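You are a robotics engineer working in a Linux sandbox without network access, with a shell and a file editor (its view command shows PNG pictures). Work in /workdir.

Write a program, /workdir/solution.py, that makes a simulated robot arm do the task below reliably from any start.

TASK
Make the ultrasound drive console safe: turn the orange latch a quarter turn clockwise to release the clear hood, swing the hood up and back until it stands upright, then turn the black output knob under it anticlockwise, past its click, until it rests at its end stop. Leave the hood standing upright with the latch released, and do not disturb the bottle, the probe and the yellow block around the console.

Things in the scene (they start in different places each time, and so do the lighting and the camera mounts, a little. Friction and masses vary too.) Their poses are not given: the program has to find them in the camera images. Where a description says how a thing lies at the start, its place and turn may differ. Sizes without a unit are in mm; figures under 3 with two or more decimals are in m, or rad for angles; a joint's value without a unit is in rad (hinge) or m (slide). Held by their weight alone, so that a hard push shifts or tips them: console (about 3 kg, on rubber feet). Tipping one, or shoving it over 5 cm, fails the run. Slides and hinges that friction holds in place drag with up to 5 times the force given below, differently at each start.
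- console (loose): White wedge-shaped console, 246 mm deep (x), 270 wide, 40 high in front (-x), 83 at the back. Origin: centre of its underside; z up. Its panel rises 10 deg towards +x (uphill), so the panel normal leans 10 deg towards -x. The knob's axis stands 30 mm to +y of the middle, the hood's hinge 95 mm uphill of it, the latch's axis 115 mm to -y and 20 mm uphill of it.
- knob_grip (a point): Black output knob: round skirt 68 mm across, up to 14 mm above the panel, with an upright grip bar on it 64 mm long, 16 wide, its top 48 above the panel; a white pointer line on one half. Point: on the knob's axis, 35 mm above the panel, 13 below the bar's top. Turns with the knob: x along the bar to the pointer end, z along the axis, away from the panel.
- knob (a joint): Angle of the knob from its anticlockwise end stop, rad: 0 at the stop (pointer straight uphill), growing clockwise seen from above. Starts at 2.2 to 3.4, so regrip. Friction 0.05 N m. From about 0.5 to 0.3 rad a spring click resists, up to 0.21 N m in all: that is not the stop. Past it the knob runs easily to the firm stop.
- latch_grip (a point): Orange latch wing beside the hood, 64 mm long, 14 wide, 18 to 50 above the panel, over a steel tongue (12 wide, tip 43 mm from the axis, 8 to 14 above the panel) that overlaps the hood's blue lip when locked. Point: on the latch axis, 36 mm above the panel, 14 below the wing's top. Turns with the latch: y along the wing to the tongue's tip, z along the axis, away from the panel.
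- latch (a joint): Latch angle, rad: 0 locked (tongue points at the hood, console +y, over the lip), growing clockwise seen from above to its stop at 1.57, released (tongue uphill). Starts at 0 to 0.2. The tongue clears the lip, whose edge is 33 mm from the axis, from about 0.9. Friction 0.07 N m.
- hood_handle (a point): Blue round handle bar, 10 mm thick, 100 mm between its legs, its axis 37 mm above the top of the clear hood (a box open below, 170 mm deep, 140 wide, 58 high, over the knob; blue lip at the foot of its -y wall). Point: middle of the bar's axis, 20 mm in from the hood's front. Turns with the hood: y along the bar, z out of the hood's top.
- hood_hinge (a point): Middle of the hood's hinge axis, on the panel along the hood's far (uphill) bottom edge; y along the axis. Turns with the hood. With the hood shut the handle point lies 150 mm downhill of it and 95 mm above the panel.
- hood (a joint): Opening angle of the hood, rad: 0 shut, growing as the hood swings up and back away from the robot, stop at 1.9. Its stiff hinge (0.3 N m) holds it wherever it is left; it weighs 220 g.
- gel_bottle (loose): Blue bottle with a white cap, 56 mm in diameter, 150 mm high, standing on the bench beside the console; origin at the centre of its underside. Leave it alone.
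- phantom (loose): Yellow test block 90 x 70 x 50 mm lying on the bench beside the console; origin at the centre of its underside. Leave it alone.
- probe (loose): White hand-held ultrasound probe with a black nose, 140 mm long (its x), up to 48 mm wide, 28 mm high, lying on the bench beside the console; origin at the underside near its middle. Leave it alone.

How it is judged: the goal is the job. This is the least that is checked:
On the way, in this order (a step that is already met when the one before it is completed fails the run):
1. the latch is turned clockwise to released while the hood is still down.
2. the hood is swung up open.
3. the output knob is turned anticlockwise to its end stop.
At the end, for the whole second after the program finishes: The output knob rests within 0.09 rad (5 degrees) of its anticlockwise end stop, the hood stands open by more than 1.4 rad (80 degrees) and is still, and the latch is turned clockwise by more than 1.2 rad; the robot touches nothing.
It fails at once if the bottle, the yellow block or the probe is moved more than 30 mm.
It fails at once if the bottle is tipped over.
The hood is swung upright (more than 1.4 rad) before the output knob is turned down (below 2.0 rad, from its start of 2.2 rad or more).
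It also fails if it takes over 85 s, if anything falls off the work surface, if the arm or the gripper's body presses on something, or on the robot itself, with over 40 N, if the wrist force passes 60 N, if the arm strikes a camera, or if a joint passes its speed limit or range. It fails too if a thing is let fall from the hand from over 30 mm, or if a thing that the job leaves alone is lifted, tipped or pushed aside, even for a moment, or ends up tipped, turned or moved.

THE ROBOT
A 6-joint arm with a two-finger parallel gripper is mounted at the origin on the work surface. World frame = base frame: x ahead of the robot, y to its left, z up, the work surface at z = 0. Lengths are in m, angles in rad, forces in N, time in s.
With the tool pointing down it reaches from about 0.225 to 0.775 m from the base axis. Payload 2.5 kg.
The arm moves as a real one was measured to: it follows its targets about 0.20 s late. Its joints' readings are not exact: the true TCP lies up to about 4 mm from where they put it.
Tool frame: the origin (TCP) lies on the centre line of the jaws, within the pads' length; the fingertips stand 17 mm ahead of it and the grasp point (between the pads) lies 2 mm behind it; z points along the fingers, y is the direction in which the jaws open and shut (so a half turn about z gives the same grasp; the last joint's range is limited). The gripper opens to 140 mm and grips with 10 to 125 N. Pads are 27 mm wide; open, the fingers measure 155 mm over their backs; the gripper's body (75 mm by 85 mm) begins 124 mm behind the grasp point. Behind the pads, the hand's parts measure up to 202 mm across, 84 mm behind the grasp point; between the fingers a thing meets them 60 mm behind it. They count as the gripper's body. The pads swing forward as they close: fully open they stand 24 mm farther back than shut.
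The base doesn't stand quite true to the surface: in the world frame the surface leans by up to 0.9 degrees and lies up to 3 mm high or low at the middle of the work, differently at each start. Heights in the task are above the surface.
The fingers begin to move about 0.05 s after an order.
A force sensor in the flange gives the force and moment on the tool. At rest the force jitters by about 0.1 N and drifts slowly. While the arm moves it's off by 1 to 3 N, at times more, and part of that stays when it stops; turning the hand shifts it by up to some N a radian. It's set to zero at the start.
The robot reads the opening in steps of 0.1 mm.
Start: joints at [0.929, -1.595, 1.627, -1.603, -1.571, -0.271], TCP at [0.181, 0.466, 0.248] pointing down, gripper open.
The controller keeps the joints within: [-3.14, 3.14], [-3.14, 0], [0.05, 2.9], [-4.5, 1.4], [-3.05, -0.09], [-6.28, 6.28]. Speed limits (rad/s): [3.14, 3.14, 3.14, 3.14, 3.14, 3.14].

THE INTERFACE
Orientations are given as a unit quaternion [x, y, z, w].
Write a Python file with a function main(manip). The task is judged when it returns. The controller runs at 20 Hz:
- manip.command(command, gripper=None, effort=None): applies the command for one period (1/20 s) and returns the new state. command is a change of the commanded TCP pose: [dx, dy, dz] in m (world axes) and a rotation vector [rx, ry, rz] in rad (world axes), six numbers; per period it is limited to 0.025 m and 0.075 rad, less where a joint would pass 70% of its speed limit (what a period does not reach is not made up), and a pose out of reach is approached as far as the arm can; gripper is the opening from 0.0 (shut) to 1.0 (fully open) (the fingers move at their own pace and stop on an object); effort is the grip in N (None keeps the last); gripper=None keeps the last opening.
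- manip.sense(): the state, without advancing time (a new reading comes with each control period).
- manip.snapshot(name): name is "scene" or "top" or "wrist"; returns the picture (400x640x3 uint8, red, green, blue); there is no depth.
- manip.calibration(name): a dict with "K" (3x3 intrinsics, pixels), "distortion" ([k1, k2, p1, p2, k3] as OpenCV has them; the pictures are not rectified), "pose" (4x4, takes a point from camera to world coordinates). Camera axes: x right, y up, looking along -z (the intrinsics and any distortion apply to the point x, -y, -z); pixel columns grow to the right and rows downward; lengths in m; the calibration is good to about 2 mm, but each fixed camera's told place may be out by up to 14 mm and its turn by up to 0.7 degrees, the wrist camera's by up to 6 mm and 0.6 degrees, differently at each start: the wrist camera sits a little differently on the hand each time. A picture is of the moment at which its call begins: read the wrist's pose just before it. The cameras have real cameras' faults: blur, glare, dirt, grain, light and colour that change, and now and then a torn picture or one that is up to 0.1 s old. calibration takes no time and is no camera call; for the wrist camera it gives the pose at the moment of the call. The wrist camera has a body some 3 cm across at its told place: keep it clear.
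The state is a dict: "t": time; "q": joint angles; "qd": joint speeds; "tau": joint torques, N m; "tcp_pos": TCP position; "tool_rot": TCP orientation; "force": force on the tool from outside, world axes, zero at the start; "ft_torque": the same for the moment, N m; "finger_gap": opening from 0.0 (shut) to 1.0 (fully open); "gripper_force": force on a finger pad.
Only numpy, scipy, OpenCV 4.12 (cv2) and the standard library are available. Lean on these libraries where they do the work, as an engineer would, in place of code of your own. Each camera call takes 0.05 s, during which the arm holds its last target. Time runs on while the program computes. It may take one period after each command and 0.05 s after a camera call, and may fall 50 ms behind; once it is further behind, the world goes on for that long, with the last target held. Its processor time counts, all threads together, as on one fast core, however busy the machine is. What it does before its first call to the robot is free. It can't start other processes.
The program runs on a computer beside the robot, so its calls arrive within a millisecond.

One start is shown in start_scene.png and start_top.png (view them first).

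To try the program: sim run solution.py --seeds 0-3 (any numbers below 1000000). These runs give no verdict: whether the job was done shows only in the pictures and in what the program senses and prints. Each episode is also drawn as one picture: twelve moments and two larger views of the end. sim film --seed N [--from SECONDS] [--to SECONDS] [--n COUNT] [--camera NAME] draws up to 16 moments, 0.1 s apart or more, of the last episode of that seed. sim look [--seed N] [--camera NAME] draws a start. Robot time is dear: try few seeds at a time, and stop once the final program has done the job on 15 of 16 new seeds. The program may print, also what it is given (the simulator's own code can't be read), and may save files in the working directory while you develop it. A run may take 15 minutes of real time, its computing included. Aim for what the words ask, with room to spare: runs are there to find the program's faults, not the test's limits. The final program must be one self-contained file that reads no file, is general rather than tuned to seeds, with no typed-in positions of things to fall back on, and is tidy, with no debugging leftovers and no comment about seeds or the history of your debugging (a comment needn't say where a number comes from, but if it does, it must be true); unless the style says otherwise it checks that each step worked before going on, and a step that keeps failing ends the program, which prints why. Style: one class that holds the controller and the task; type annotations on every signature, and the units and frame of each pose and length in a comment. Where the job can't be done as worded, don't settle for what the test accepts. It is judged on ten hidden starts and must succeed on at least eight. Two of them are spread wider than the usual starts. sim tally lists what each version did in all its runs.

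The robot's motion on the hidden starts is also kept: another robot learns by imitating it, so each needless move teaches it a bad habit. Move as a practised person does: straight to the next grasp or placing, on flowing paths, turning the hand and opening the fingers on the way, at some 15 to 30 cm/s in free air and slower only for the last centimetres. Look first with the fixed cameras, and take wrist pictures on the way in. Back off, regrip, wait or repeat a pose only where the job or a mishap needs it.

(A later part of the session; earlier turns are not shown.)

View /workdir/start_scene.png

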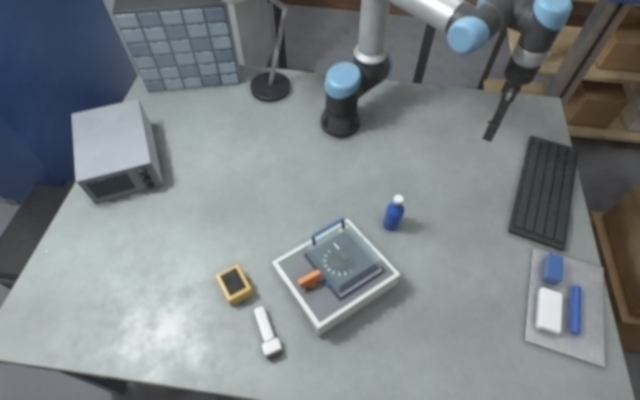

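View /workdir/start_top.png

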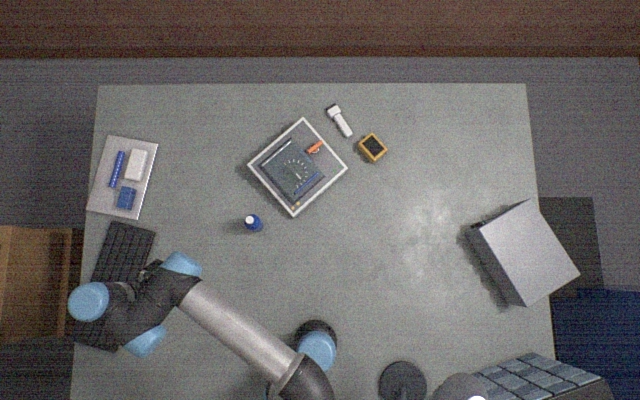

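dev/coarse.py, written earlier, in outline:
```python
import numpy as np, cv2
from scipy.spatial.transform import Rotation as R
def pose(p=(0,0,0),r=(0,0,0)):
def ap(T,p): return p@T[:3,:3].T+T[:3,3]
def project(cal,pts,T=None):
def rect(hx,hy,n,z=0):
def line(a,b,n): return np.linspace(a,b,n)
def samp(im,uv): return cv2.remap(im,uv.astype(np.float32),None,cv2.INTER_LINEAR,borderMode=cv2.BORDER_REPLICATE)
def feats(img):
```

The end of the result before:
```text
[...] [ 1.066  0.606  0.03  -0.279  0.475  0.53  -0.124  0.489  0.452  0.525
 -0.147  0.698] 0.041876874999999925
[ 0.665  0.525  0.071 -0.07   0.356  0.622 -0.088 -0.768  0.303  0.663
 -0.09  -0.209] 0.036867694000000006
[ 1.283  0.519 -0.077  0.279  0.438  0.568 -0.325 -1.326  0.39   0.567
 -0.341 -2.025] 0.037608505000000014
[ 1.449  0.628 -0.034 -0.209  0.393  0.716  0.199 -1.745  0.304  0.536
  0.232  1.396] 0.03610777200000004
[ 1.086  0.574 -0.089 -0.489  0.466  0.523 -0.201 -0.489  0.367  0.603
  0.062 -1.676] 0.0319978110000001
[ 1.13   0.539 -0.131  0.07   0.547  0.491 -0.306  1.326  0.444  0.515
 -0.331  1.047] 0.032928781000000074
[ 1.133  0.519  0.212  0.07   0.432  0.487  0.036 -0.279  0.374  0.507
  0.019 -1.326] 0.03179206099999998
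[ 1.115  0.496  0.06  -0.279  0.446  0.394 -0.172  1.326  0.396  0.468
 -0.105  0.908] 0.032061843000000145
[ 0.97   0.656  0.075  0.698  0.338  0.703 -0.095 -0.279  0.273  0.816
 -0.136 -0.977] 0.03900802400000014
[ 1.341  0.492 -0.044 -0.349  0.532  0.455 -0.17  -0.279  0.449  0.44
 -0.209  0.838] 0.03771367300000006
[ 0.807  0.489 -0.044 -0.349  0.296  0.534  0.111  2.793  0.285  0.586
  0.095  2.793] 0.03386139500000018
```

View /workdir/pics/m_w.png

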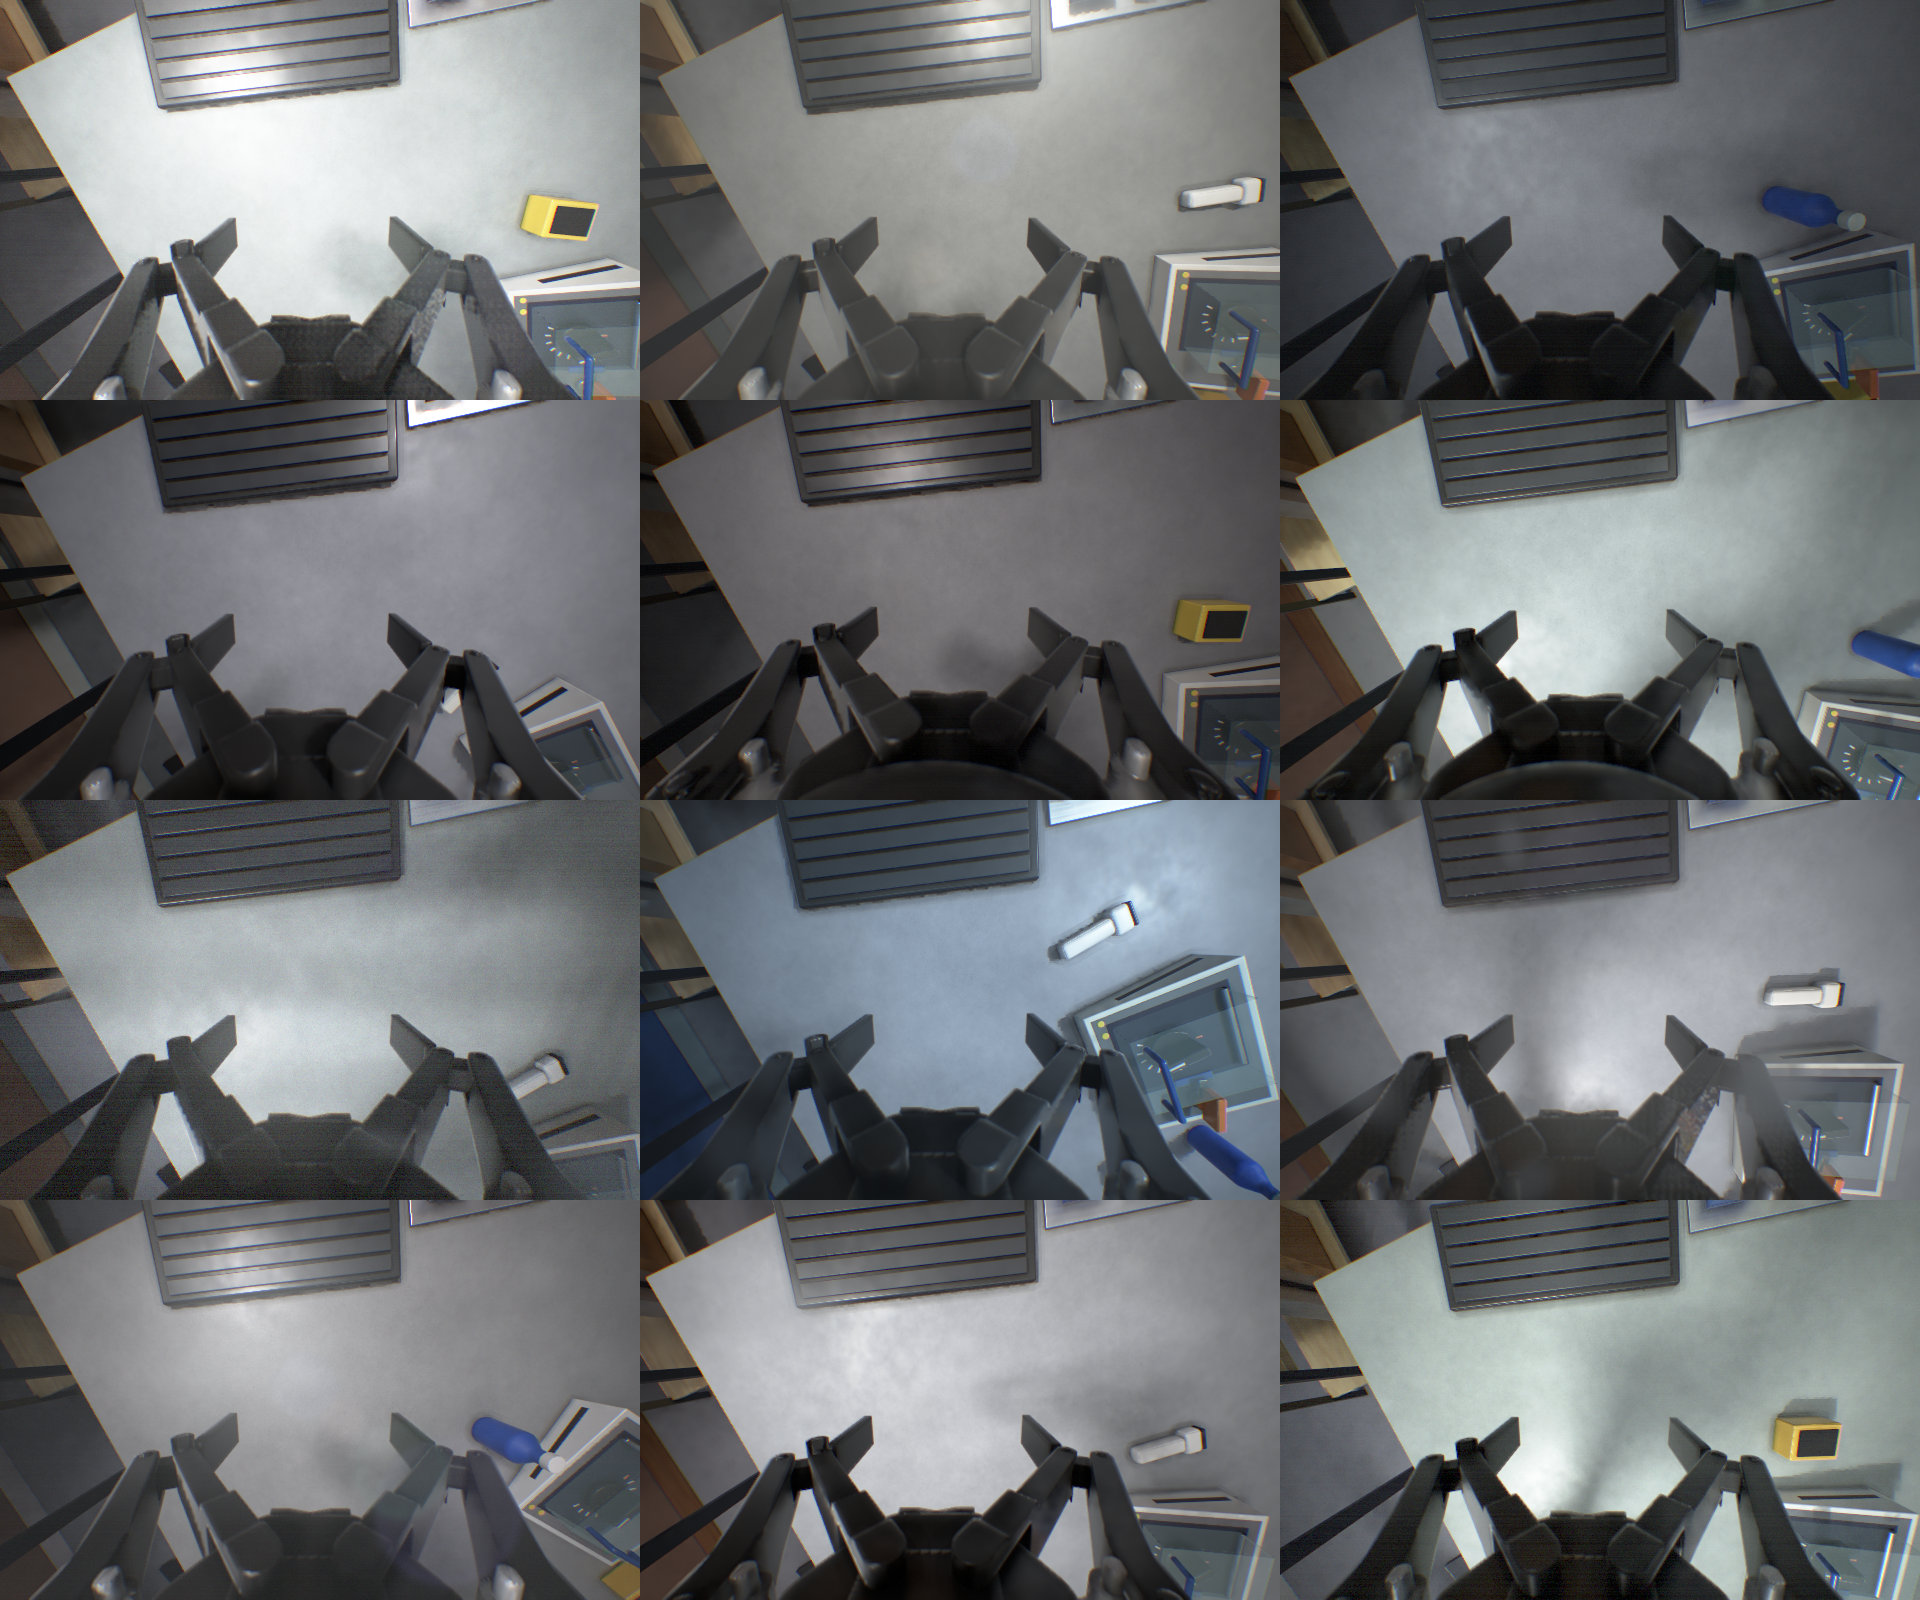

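```bash
cd /workdir; (sed '/^if __name__/,$d' dev/coarse.py; cat <<'E'
import pickle,time
def main(m):
    D=dict(views=[],log=[])
    s=m.sense()
    def tool(s):
        T=np.eye(4);T[:3,:3]=R.from_quat(s['tool_rot']).as_matrix();T[:3,3]=s['tcp_pos'];return T
    def shot(n):
        s=m.sense();cal=m.calibration(n);D['views'].append(dict(name=n,state=s,cal=cal,img=m.snapshot(n),tool=tool(s)))
    for n in ('top','scene','wrist'): shot(n)
    _,x,y,yaw=search([(v['cal'],v['img']) for v in D['views'][:2]])[0]
    P=pose((x,y,0),(0,0,yaw))@PANEL;D['coarse']=(x,y,yaw)
    cur=tool(s)
    def go(T,dur,g):
        nonlocal cur
        A=cur.copy();rv=R.from_matrix(T[:3,:3]@A[:3,:3].T).as_rotvec();n=int(dur*20)
        for i in range(n+12):
            u=min(1,(i+1)/n);u=u*u*(3-2*u)
            N=np.eye(4);N[:3,3]=A[:3,3]+u*(T[:3,3]-A[:3,3]);N[:3,:3]=R.from_rotvec(rv*u).as_matrix()@A[:3,:3]
            s=m.command(np.r_[N[:3,3]-cur[:3,3],R.from_matrix(N[:3,:3]@cur[:3,:3].T).as_rotvec()],gripper=g);cur=N
            D['log'].append((cur.copy(),g,s))
        shot('wrist')
    def at(p,psi): return P@pose(p,(0,0,np.radians(psi)))@pose(r=(np.pi,0,0))
    go(at((.02,-.03,.2),90),2.8,.35)
    go(at((.02,-.085,.12),90),1.2,.35)
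    go(at((.0,-.05,.15),0),1.8,.25)
    go(at((0,.06,.15),-90),1.8,1.)
    go(at((0.03,.03,.14),-179),1.8,0.)
    pickle.dump(D,open('/workdir/data/survey_%.3f_%.3f.pkl'%(x,y),'wb'))
E
) > dev/survey.py; sim run dev/survey.py --seeds 0-3; ls data
cat > dev/m3.py <<'E'
import numpy as np, pickle, glob, cv2
for k,f in enumerate(sorted(glob.glob('data/survey_*'))):
    L=[v['img'][...,::-1] for v in pickle.load(open(f,'rb'))['views'][2:]]
    cv2.imwrite(f'pics/sv{k}.png',cv2.resize(np.vstack([np.hstack(L[i:i+2]) for i in (0,2,4)]),None,fx=1.5,fy=1.5,interpolation=cv2.INTER_CUBIC))
E
python3 dev/m3.py
```

View /workdir/pics/sv0.png

View /workdir/pics/sv2.png

```text
seed 0: ran (14.1 s)
  peaks (forces smoothed over 0.04 s; joint_speed as a share of its limit): {'wrist_N': 0.54, 'joint_speed': 0.47}
seed 1: ran (14.1 s)
  peaks (forces smoothed over 0.04 s; joint_speed as a share of its limit): {'wrist_N': 0.48, 'joint_speed': 0.47}
seed 2: ran (14.1 s)
  peaks (forces smoothed over 0.04 s; joint_speed as a share of its limit): {'wrist_N': 0.54, 'joint_speed': 0.46}
seed 3: ran (14.1 s)
  peaks (forces smoothed over 0.04 s; joint_speed as a share of its limit): {'wrist_N': 0.61, 'joint_speed': 0.45}
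seed 0 drawn, picture: /workdir/pics/film_16_0.png
seed 1 drawn, picture: /workdir/pics/film_16_1.png
seed 2 drawn, picture: /workdir/pics/film_16_2.png
seed 3 drawn, picture: /workdir/pics/film_16_3.png
4 run
start_1799216867332309526.pkl
start_1799216867463955710.pkl
start_1799216868078147569.pkl
start_1799216868732466247.pkl
start_1799216873160109694.pkl
start_1799216873301827946.pkl
start_1799216874430339313.pkl
start_1799216874465215278.pkl
start_1799216878773980930.pkl
start_1799216879247282458.pkl
start_1799216880404842126.pkl
start_1799216880603251478.pkl
survey_0.519_-0.077.pkl
survey_0.525_0.071.pkl
survey_0.551_-0.009.pkl
survey_0.606_0.030.pkl
```

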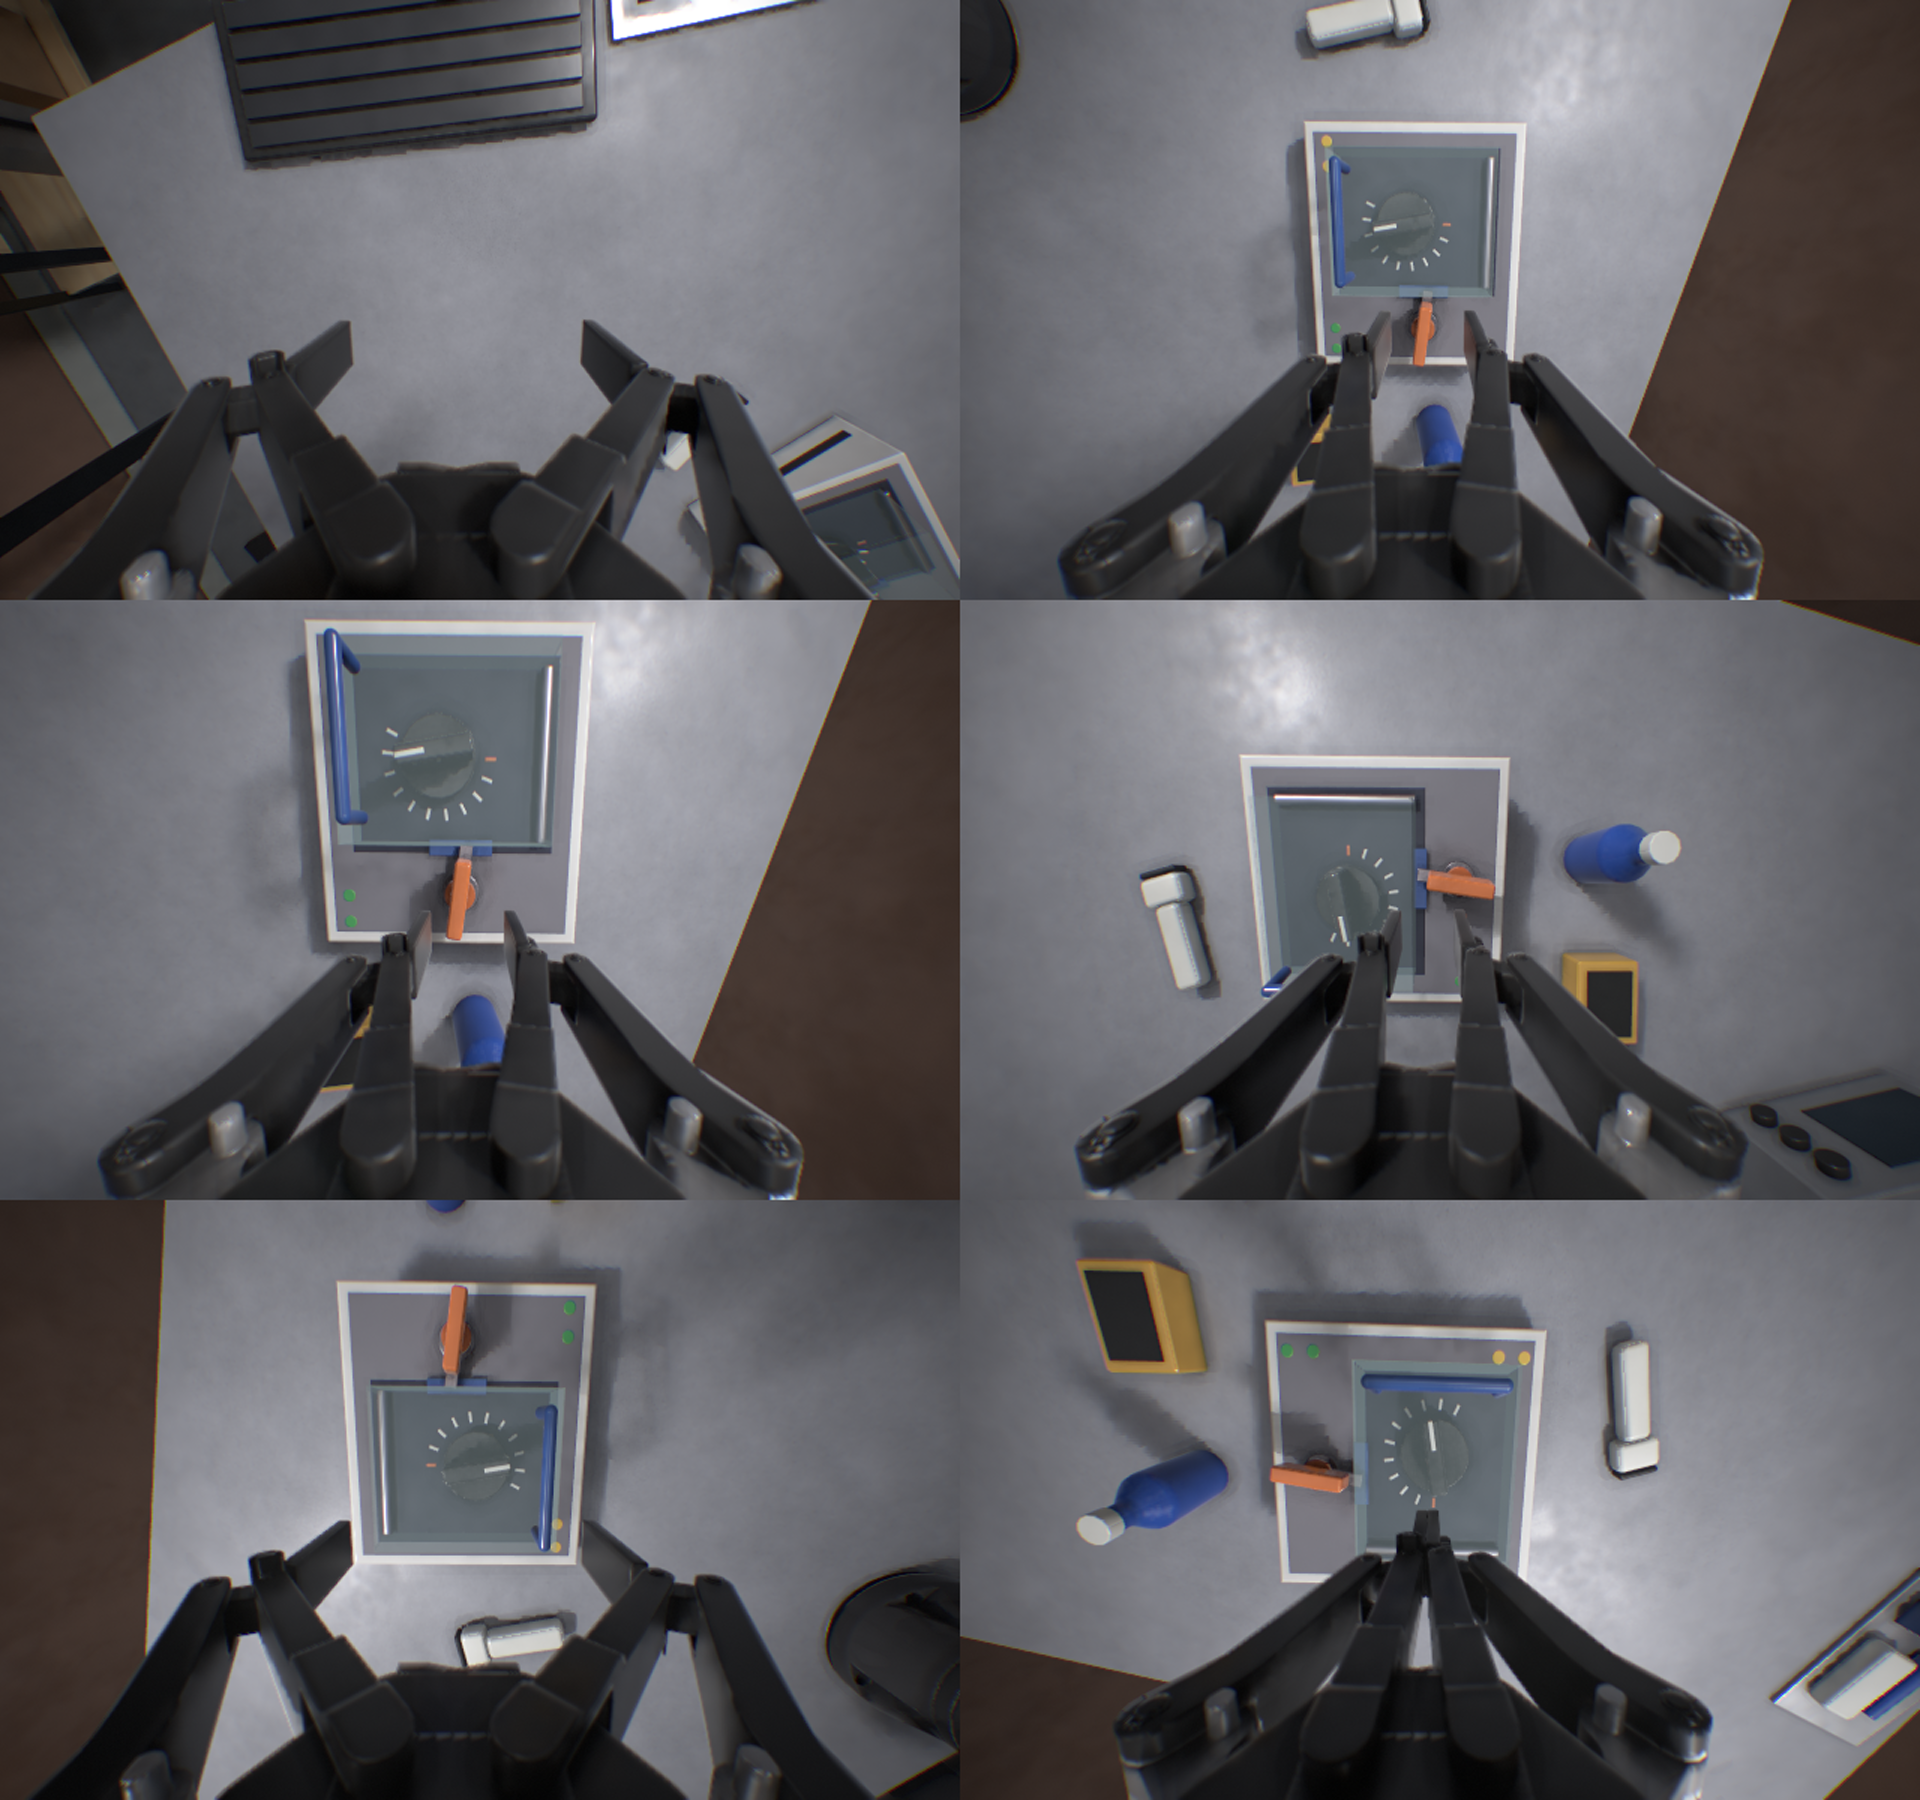

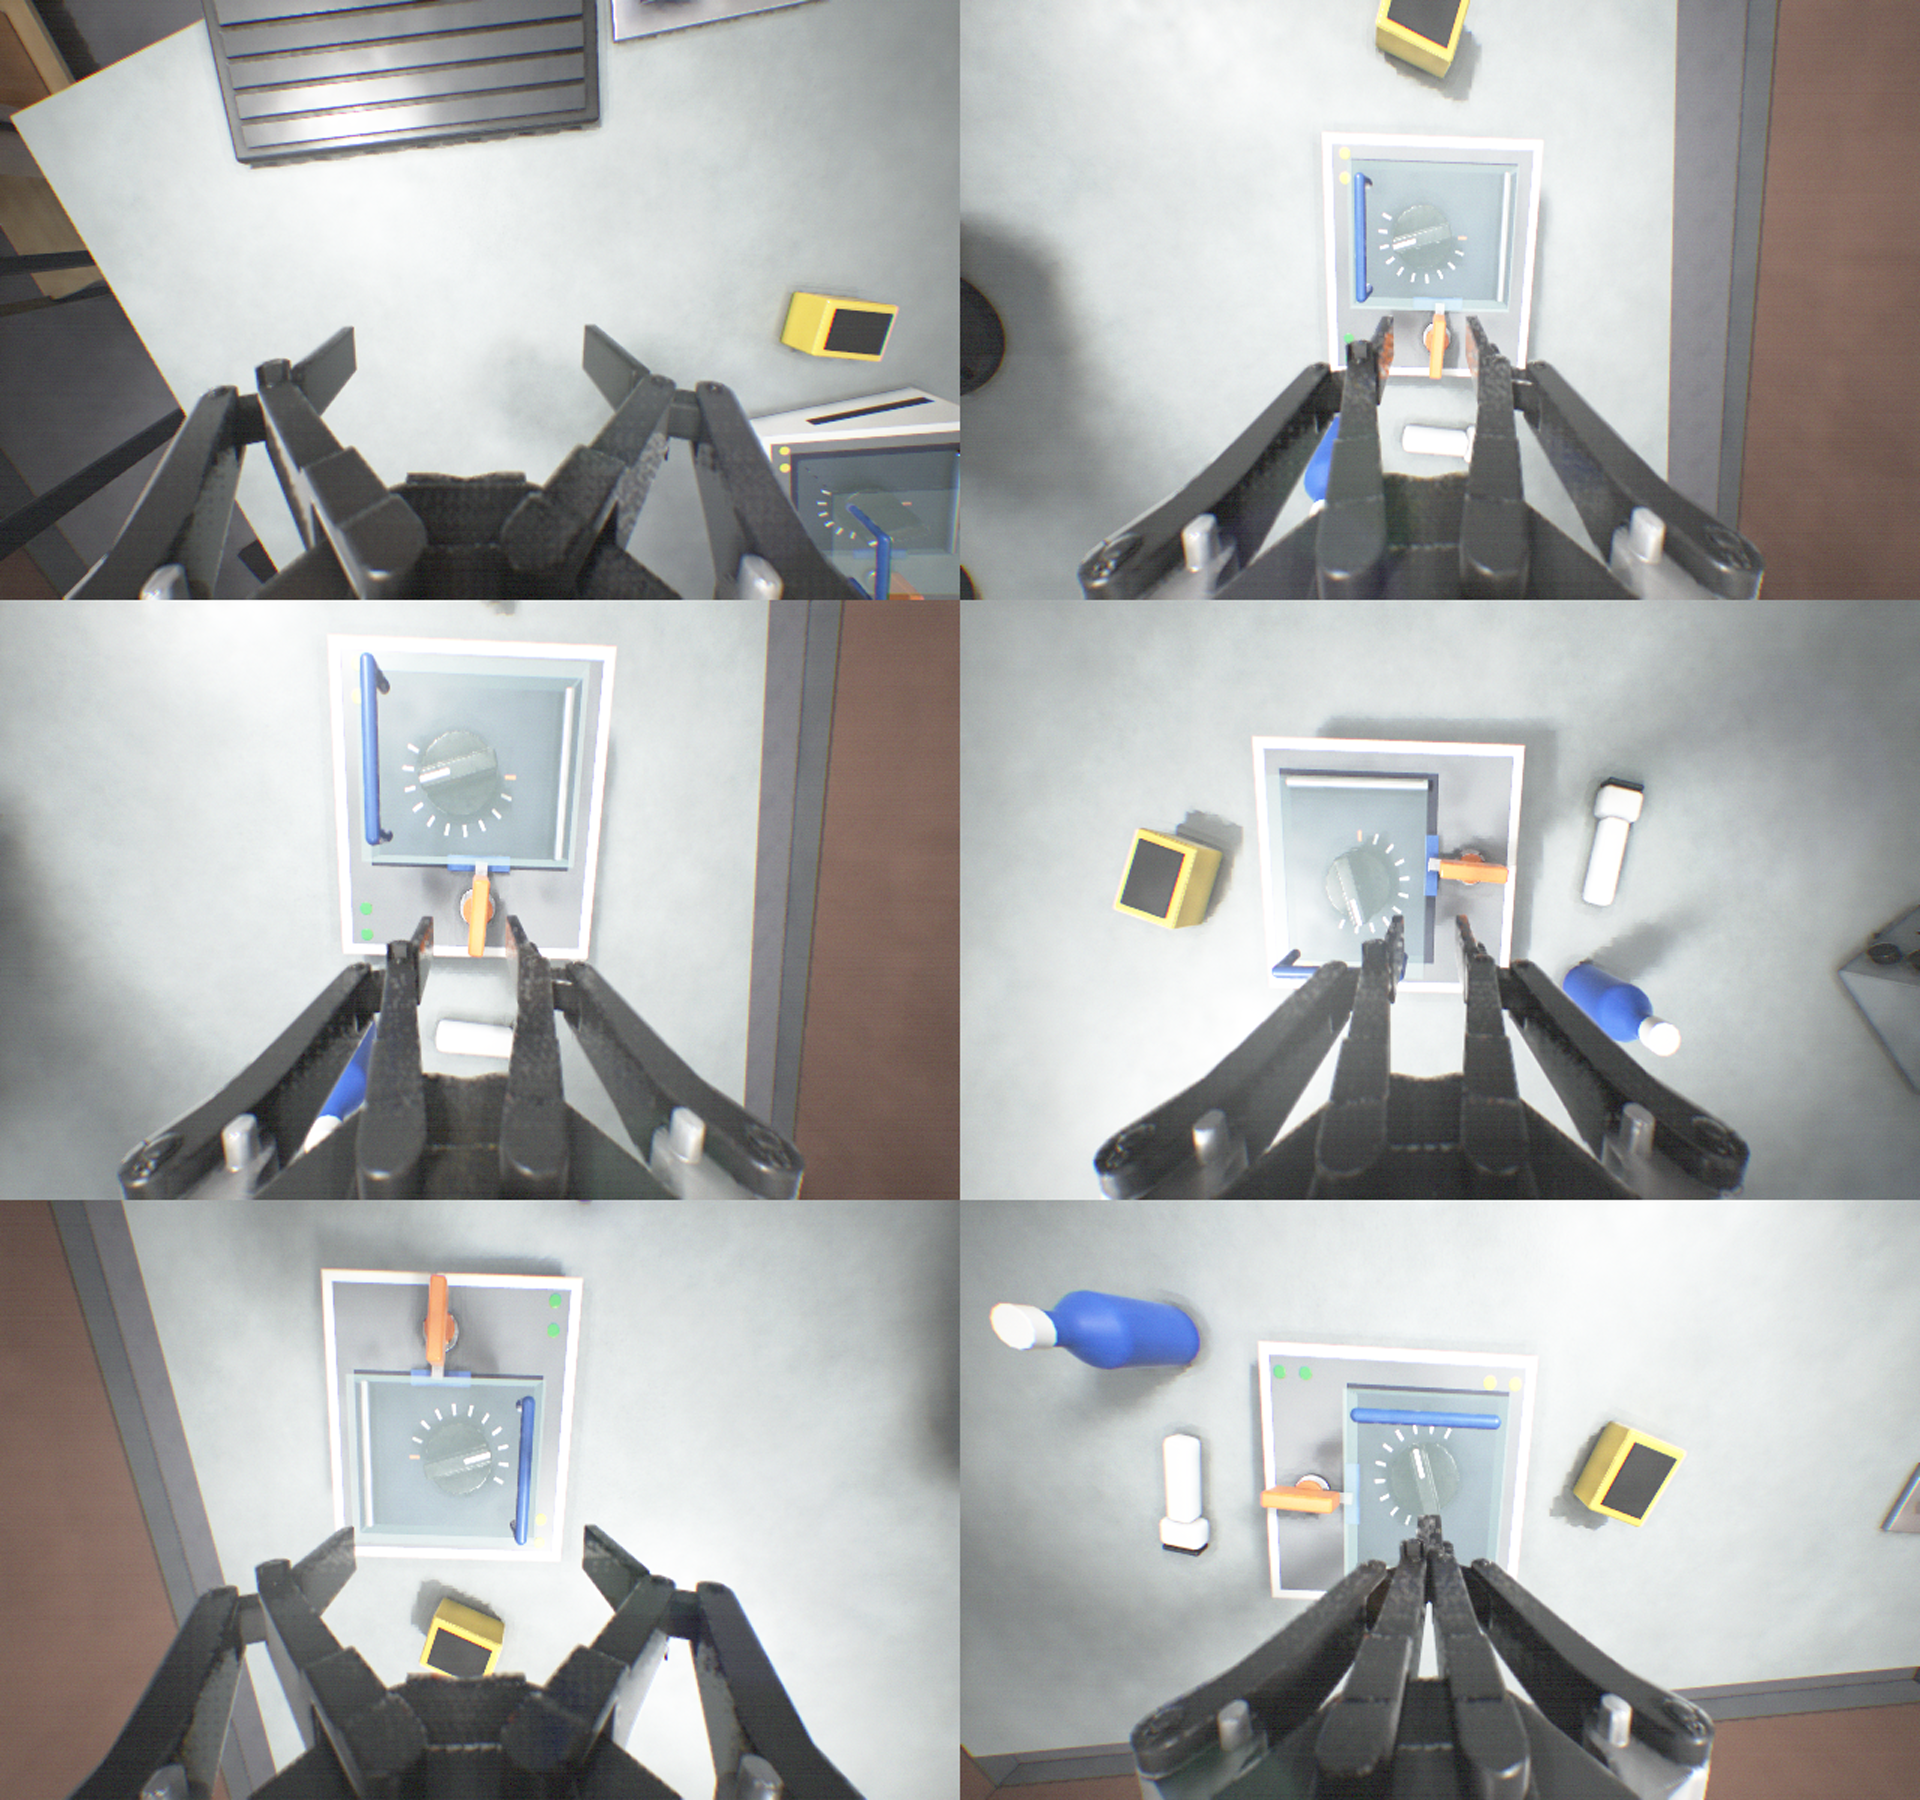

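```bash
cd /workdir; cat > dev/a1.py <<'E'
import numpy as np, pickle, glob
from scipy.spatial.transform import Rotation as R
np.set_printoptions(precision=4,suppress=True,linewidth=200)
D=pickle.load(open(sorted(glob.glob('data/survey_*'))[0],'rb'))
for i,(c,g,s) in enumerate(D['log']):
    if i<12 or i%4==0: print('%.2f'%s['t'],(c[:3,3]-s['tcp_pos'])*1000,'%.3f'%R.from_matrix(c[:3,:3]@R.from_quat(s['tool_rot']).as_matrix().T).magnitude(),g,'%.3f'%s['finger_gap'],s['force'].round(1),s['ft_torque'].round(3))
C=np.array([c[:3,3] for c,g,s in D['log']]);P=np.array([s['tcp_pos'] for c,g,s in D['log']])
dC=np.diff(C,axis=0);dP=np.diff(P,axis=0);n=12
A=np.stack([dC[n-k:len(dC)-k].ravel() for k in range(n)],1);print(np.linalg.solve(A.T@A+1e-9*np.eye(n),A.T@dP[n:].ravel()))
def fk(q):
    d=[.1625,0,0,.1333,.0997,.0996];a=[0,-.425,-.3922,0,0,0];al=[np.pi/2,0,0,np.pi/2,-np.pi/2,0];T=np.diag([-1.,-1,1,1])
    for i in range(6):
        c,s=np.cos(q[i]),np.sin(q[i]);ca,sa=np.cos(al[i]),np.sin(al[i])
        T=T@np.array([[c,-s*ca,s*sa,a[i]*c],[s,c*ca,-c*sa,a[i]*s],[0,sa,ca,d[i]],[0,0,0,1]])
    return T
for v in D['views'][2:]:
    X=np.linalg.inv(fk(v['state']['q']))@v['tool'];print(v['state']['q'],X[:3,3],R.from_matrix(X[:3,:3]).as_rotvec())
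E
python3 dev/a1.py
cat > dev/m4.py <<'E'
import numpy as np, pickle, glob, cv2,sys
sys.path.insert(0,'dev');from coarse import *
out=[]
for f in sorted(glob.glob('data/start_*'))[:4]:
    d=pickle.load(open(f,'rb'));im=d['wrist']['imgs'][0][195:285,165:475,::-1]
    im=cv2.resize(im,None,fx=5,fy=5,interpolation=cv2.INTER_CUBIC)
    s=d['state'];M=np.eye(4);M[:3,:3]=R.from_quat(s['tool_rot']).as_matrix();M[:3,3]=s['tcp_pos']
    P=np.array([(x,y,z) for x in(-.0135,.0135) for y in (-.0775,-.07,.07,.0775) for z in (-.007,-.05)])
    for u in project(d['wrist']['cal'],ap(M,P)): cv2.circle(im,tuple(((u-(165,195)+.5)*5).astype(int)),3,(0,0,255),-1)
    out.append(im)
cv2.imwrite('pics/fing.png',np.vstack(out))
E
python3 dev/m4.py
```

View /workdir/pics/fing.png

```text
0.20 [ 0.3082 -0.5421  0.013 ] 0.001 0.35 1.000 [ 0.  -0.1  0.1] [-0.002 -0.003  0.009]
0.25 [ 1.1783 -2.0948  0.044 ] 0.002 0.35 0.929 [-0.1  0.2 -0.5] [ 0.033 -0.003 -0.001]
0.30 [ 2.5444 -4.445   0.1095] 0.005 0.35 0.841 [-0.2  0.5 -0.6] [0.044 0.012 0.002]
0.35 [ 4.2286 -7.347   0.1952] 0.008 0.35 0.751 [-0.2  0.4 -0.7] [0.061 0.035 0.005]
0.40 [  6.077  -10.5493   0.2766] 0.012 0.35 0.662 [-0.4  0.6 -0.6] [ 0.073  0.028 -0.01 ]
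0.45 [  8.0209 -13.8522   0.4299] 0.016 0.35 0.573 [-0.8  0.5 -0.8] [ 0.066  0.047 -0.003]
0.50 [  9.9168 -17.253    0.4598] 0.020 0.35 0.483 [-0.9 -0.3 -0.2] [0.074 0.031 0.001]
0.55 [ 11.797  -20.6007   0.5096] 0.024 0.35 0.394 [-0.2  1.   0.2] [0.063 0.05  0.006]
0.60 [ 13.6221 -23.8549   0.5697] 0.027 0.35 0.351 [-0.8  1.3 -0.1] [0.047 0.054 0.01 ]
0.65 [ 15.3686 -27.0125   0.6159] 0.031 0.35 0.350 [-0.3  0.9 -0.1] [0.057 0.061 0.004]
0.70 [ 17.0366 -30.0412   0.6514] 0.035 0.35 0.350 [-0.2  1.1 -0.1] [ 0.061  0.072 -0.002]
0.75 [ 18.6134 -32.9313   0.6904] 0.038 0.35 0.350 [-0.6  0.9 -0.1] [ 0.061  0.067 -0.006]
0.80 [ 20.0964 -35.6847   0.7187] 0.041 0.35 0.350 [-0.7  1.1 -1.3] [ 0.054  0.057 -0.004]
1.00 [ 25.106  -45.2187   0.8011] 0.052 0.35 0.350 [-0.7  1.  -0.7] [0.032 0.081 0.014]
1.20 [ 28.7141 -52.379    0.8955] 0.061 0.35 0.350 [-0.8  0.4 -0.9] [0.016 0.116 0.024]
1.40 [ 31.0368 -57.215    1.0439] 0.066 0.35 0.350 [-0.5  0.1 -0.6] [0.009 0.145 0.003]
1.60 [ 32.159  -59.7485   1.2267] 0.069 0.35 0.350 [-1.2 -0.4  1.4] [0.003 0.154 0.012]
1.80 [ 32.0685 -59.9183   1.329 ] 0.069 0.35 0.350 [-0.5 -0.1 -0.4] [-0.015  0.19   0.005]
2.00 [ 30.7278 -57.5139   1.2874] 0.066 0.35 0.350 [-1.3  0.9  0.6] [-0.042  0.229  0.006]
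2.20 [ 28.0906 -52.3899   1.0769] 0.060 0.35 0.350 [-1.   1.  -0.4] [-0.065  0.252  0.015]
2.40 [ 24.1136 -44.5814   0.8205] 0.051 0.35 0.350 [-1.  -0.3  1.4] [-0.1    0.268 -0.004]
2.60 [ 18.7288 -34.2423   0.5829] 0.040 0.35 0.350 [-0.7  0.4 -1.1] [-0.123  0.304 -0.006]
2.80 [ 11.89   -21.4937   0.3952] 0.025 0.35 0.350 [-0.9 -0.5 -0.6] [-0.131  0.314 -0.01 ]
3.00 [ 3.8803 -6.9526  0.194 ] 0.009 0.35 0.350 [-1.3 -0.1 -0.6] [-0.157  0.315 -0.012]
3.20 [ 0.6238 -1.0704  0.0699] 0.002 0.35 0.350 [-1.   0.4 -0.3] [-0.098  0.341  0.008]
3.40 [ 0.0864 -0.1476  0.0156] 0.000 0.35 0.350 [-1.3  0.4 -0.5] [-0.096  0.365  0.007]
3.65 [ 0.1471 -0.2602 -0.398 ] 0.000 0.35 0.350 [-1.4  0.3 -0.3] [-0.082  0.361  0.003]
3.85 [ 2.5256 -4.4298 -7.223 ] 0.000 0.35 0.350 [-1.7  0.6  0.1] [-0.051  0.368  0.021]
4.05 [  5.0809  -8.9005 -14.3983] 0.000 0.35 0.350 [-1.6  0.4  0.6] [-0.05   0.372  0.028]
4.25 [  6.3653 -11.1887 -18.1324] 0.000 0.35 0.350 [-1.   0.3  0.2] [-0.055  0.353  0.021]
4.45 [  6.2138 -10.9236 -17.6769] 0.000 0.35 0.350 [-1.7  0.5  0.7] [-0.084  0.348  0.013]
4.65 [  4.5877  -8.0426 -13.0129] 0.000 0.35 0.350 [-1.2  0.7  0. ] [-0.085  0.353  0.013]
4.85 [ 1.666  -2.834  -4.4727] 0.000 0.35 0.350 [-1.3  0.9 -0.8] [-0.109  0.338  0.011]
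5.05 [ 0.2924 -0.4516 -0.6555] 0.000 0.35 0.350 [-1.   0.3 -0.4] [-0.104  0.348  0.009]
5.25 [ 0.04   -0.0612 -0.0877] 0.000 0.35 0.350 [-1.1  0.6 -0.2] [-0.074  0.351  0.011]
5.50 [-0.0748  0.0528  0.0531] 0.004 0.25 0.350 [-1.1  0.6 -0.3] [-0.087  0.353  0.015]
5.70 [-1.4255  1.1227  1.1278] 0.067 0.25 0.250 [-1.   0.8  0.2] [-0.084  0.349  0.016]
5.90 [-3.0828  2.4625  2.4295] 0.144 0.25 0.250 [-1.5  0.6 -0.4] [-0.094  0.336  0.013]
6.10 [-4.3513  3.4747  3.3987] 0.203 0.25 0.250 [-0.1 -0.5 -0.4] [-0.1    0.332  0.014]
6.30 [-5.1052  4.0735  3.9672] 0.238 0.25 0.250 [-0.3 -0.  -0.2] [-0.085  0.332  0.006]
6.50 [-5.3302  4.2492  4.1147] 0.249 0.25 0.250 [-0.  -0.4  0. ] [-0.085  0.342  0.004]
6.70 [-5.021   3.9986  3.8575] 0.234 0.25 0.250 [ 0.4 -0.  -0.5] [-0.1    0.318 -0.011]
6.90 [-4.1687  3.314   3.1972] 0.195 0.25 0.250 [ 0.8 -1.1 -0.8] [-0.089  0.337 -0.013]
7.10 [-2.7854  2.2135  2.1144] 0.130 0.25 0.250 [ 1.2 -1.3 -0.5] [-0.086  0.339 -0.021]
7.30 [-0.9477  0.7391  0.6825] 0.044 0.25 0.250 [ 0.5 -1.7 -0.7] [-0.087  0.35  -0.016]
7.50 [-0.1596  0.1234  0.0965] 0.007 0.25 0.250 [ 0.9 -1.9 -0.5] [-0.102  0.335 -0.021]
7.70 [-0.0206  0.0187  0.0188] 0.001 0.25 0.250 [ 0.8 -1.9 -0.3] [-0.12   0.327 -0.029]
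7.95 [-0.0711  0.2464  0.002 ] 0.004 1.0 0.250 [ 0.7 -1.9 -0.4] [-0.108  0.314 -0.023]
8.15 [-1.2815  4.5262  0.0255] 0.066 1.0 0.589 [ 0.7 -2.2 -0.2] [-0.132  0.333 -0.011]
8.35 [-2.8008  9.752   0.0243] 0.144 1.0 0.945 [ 0.9 -2.3  0.5] [-0.127  0.339 -0.03 ]
8.55 [-3.9636 13.7089  0.0224] 0.203 1.0 1.000 [ 1.  -2.6 -0.4] [-0.109  0.32  -0.018]
8.75 [-4.6762 16.0468 -0.0138] 0.238 1.0 1.000 [ 0.2 -2.6 -0.7] [-0.117  0.342 -0.026]
8.95 [-4.8934 16.7076 -0.0252] 0.249 1.0 1.000 [ 0.5 -3.1 -0.1] [-0.133  0.327 -0.021]
9.15 [-4.6173 15.701  -0.0372] 0.234 1.0 1.000 [ 0.4 -3.5 -0.5] [-0.113  0.359 -0.016]
9.35 [-3.8356 13.0216 -0.0342] 0.195 1.0 1.000 [-1.2 -3.3 -0.2] [-0.115  0.347 -0.014]
9.55 [-2.5584  8.6689 -0.0322] 0.130 1.0 1.000 [-1.1 -3.8  0. ] [-0.107  0.355 -0.015]
9.75 [-0.8616  2.8879 -0.0239] 0.044 1.0 1.000 [-0.8 -3.3 -0.1] [-0.088  0.354 -0.014]
9.95 [-0.1348  0.446  -0.0111] 0.007 1.0 1.000 [-1.2 -3.5 -0.1] [-0.11   0.352 -0.005]
10.15 [-0.0262  0.0615 -0.0083] 0.001 1.0 1.000 [-1.2 -3.4 -0.5] [-0.119  0.35  -0.007]
10.40 [ 0.084  -0.0407 -0.0118] 0.004 0.0 1.000 [-1.3 -3.5 -0.5] [-0.129  0.354 -0.025]
10.60 [ 1.6293 -0.8438 -0.2029] 0.066 0.0 0.662 [-1.4 -3.3 -0.8] [-0.131  0.35  -0.018]
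10.80 [ 3.5258 -1.8646 -0.4427] 0.142 0.0 0.304 [-2.1 -2.8 -0.5] [-0.115  0.371 -0.018]
11.00 [ 4.9672 -2.6268 -0.6227] 0.201 0.0 0.001 [-1.4 -3.1 -0.7] [-0.108  0.366 -0.013]
11.20 [ 5.8279 -3.0782 -0.727 ] 0.236 0.0 0.000 [-2.2 -1.8 -0.4] [-0.119  0.369 -0.028]
11.40 [ 6.076  -3.2032 -0.7598] 0.246 0.0 0.000 [-2.8 -2.  -1.6] [-0.111  0.363 -0.002]
11.60 [ 5.714  -3.0121 -0.7145] 0.232 0.0 0.000 [-2.9 -2.  -0.7] [-0.111  0.374 -0.004]
11.80 [ 4.7428 -2.5055 -0.5866] 0.192 0.0 0.000 [-3.7 -1.3 -1.3] [-0.107  0.36   0.003]
12.00 [ 3.1683 -1.6628 -0.4045] 0.129 0.0 0.000 [-3.  -0.8 -1.1] [-0.109  0.377 -0.006]
12.20 [ 1.0603 -0.5543 -0.1176] 0.044 0.0 0.000 [-3.5 -1.2 -0.5] [-0.11   0.371 -0.005]
12.40 [ 0.1675 -0.0872 -0.0078] 0.007 0.0 0.000 [-3.2 -1.2 -0.2] [-0.088  0.377  0.02 ]
12.60 [ 0.022  -0.0084  0.0035] 0.001 0.0 0.000 [-3.3 -1.  -0.5] [-0.093  0.384  0.007]
[-0.0062  0.0814  0.2622  0.1608  0.2331  0.0473  0.1268  0.0118  0.0255  0.048  -0.0385  0.0465]
[ 0.9287 -1.5945  1.6272 -1.6035 -1.5708 -0.2713] [-0.0006 -0.0003  0.2268] [ 0.      0.     -1.5708]
[-0.5527 -1.653   1.6901 -1.726  -1.4421 -2.3951] [ 0.0007 -0.0004  0.2268] [ 0.     -0.     -1.5708]
[-0.6059 -1.5245  1.7655 -1.923  -1.436  -2.4485] [ 0.0007 -0.0004  0.2268] [-0.     -0.     -1.5708]
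[-0.5996 -1.6364  1.8085 -1.855  -1.4367 -0.8716] [-0.0004 -0.0007  0.2268] [-0.      0.     -1.5708]
[-0.4194 -1.7663  1.9255 -1.8643 -1.4589  0.8794] [-0.0006  0.0005  0.2268] [ 0.     -0.     -1.5708]
[-0.4258 -1.6609  1.8485 -1.8919 -1.458   2.4264] [0.0005 0.0006 0.2268] [ 0.     -0.     -1.5708]
```

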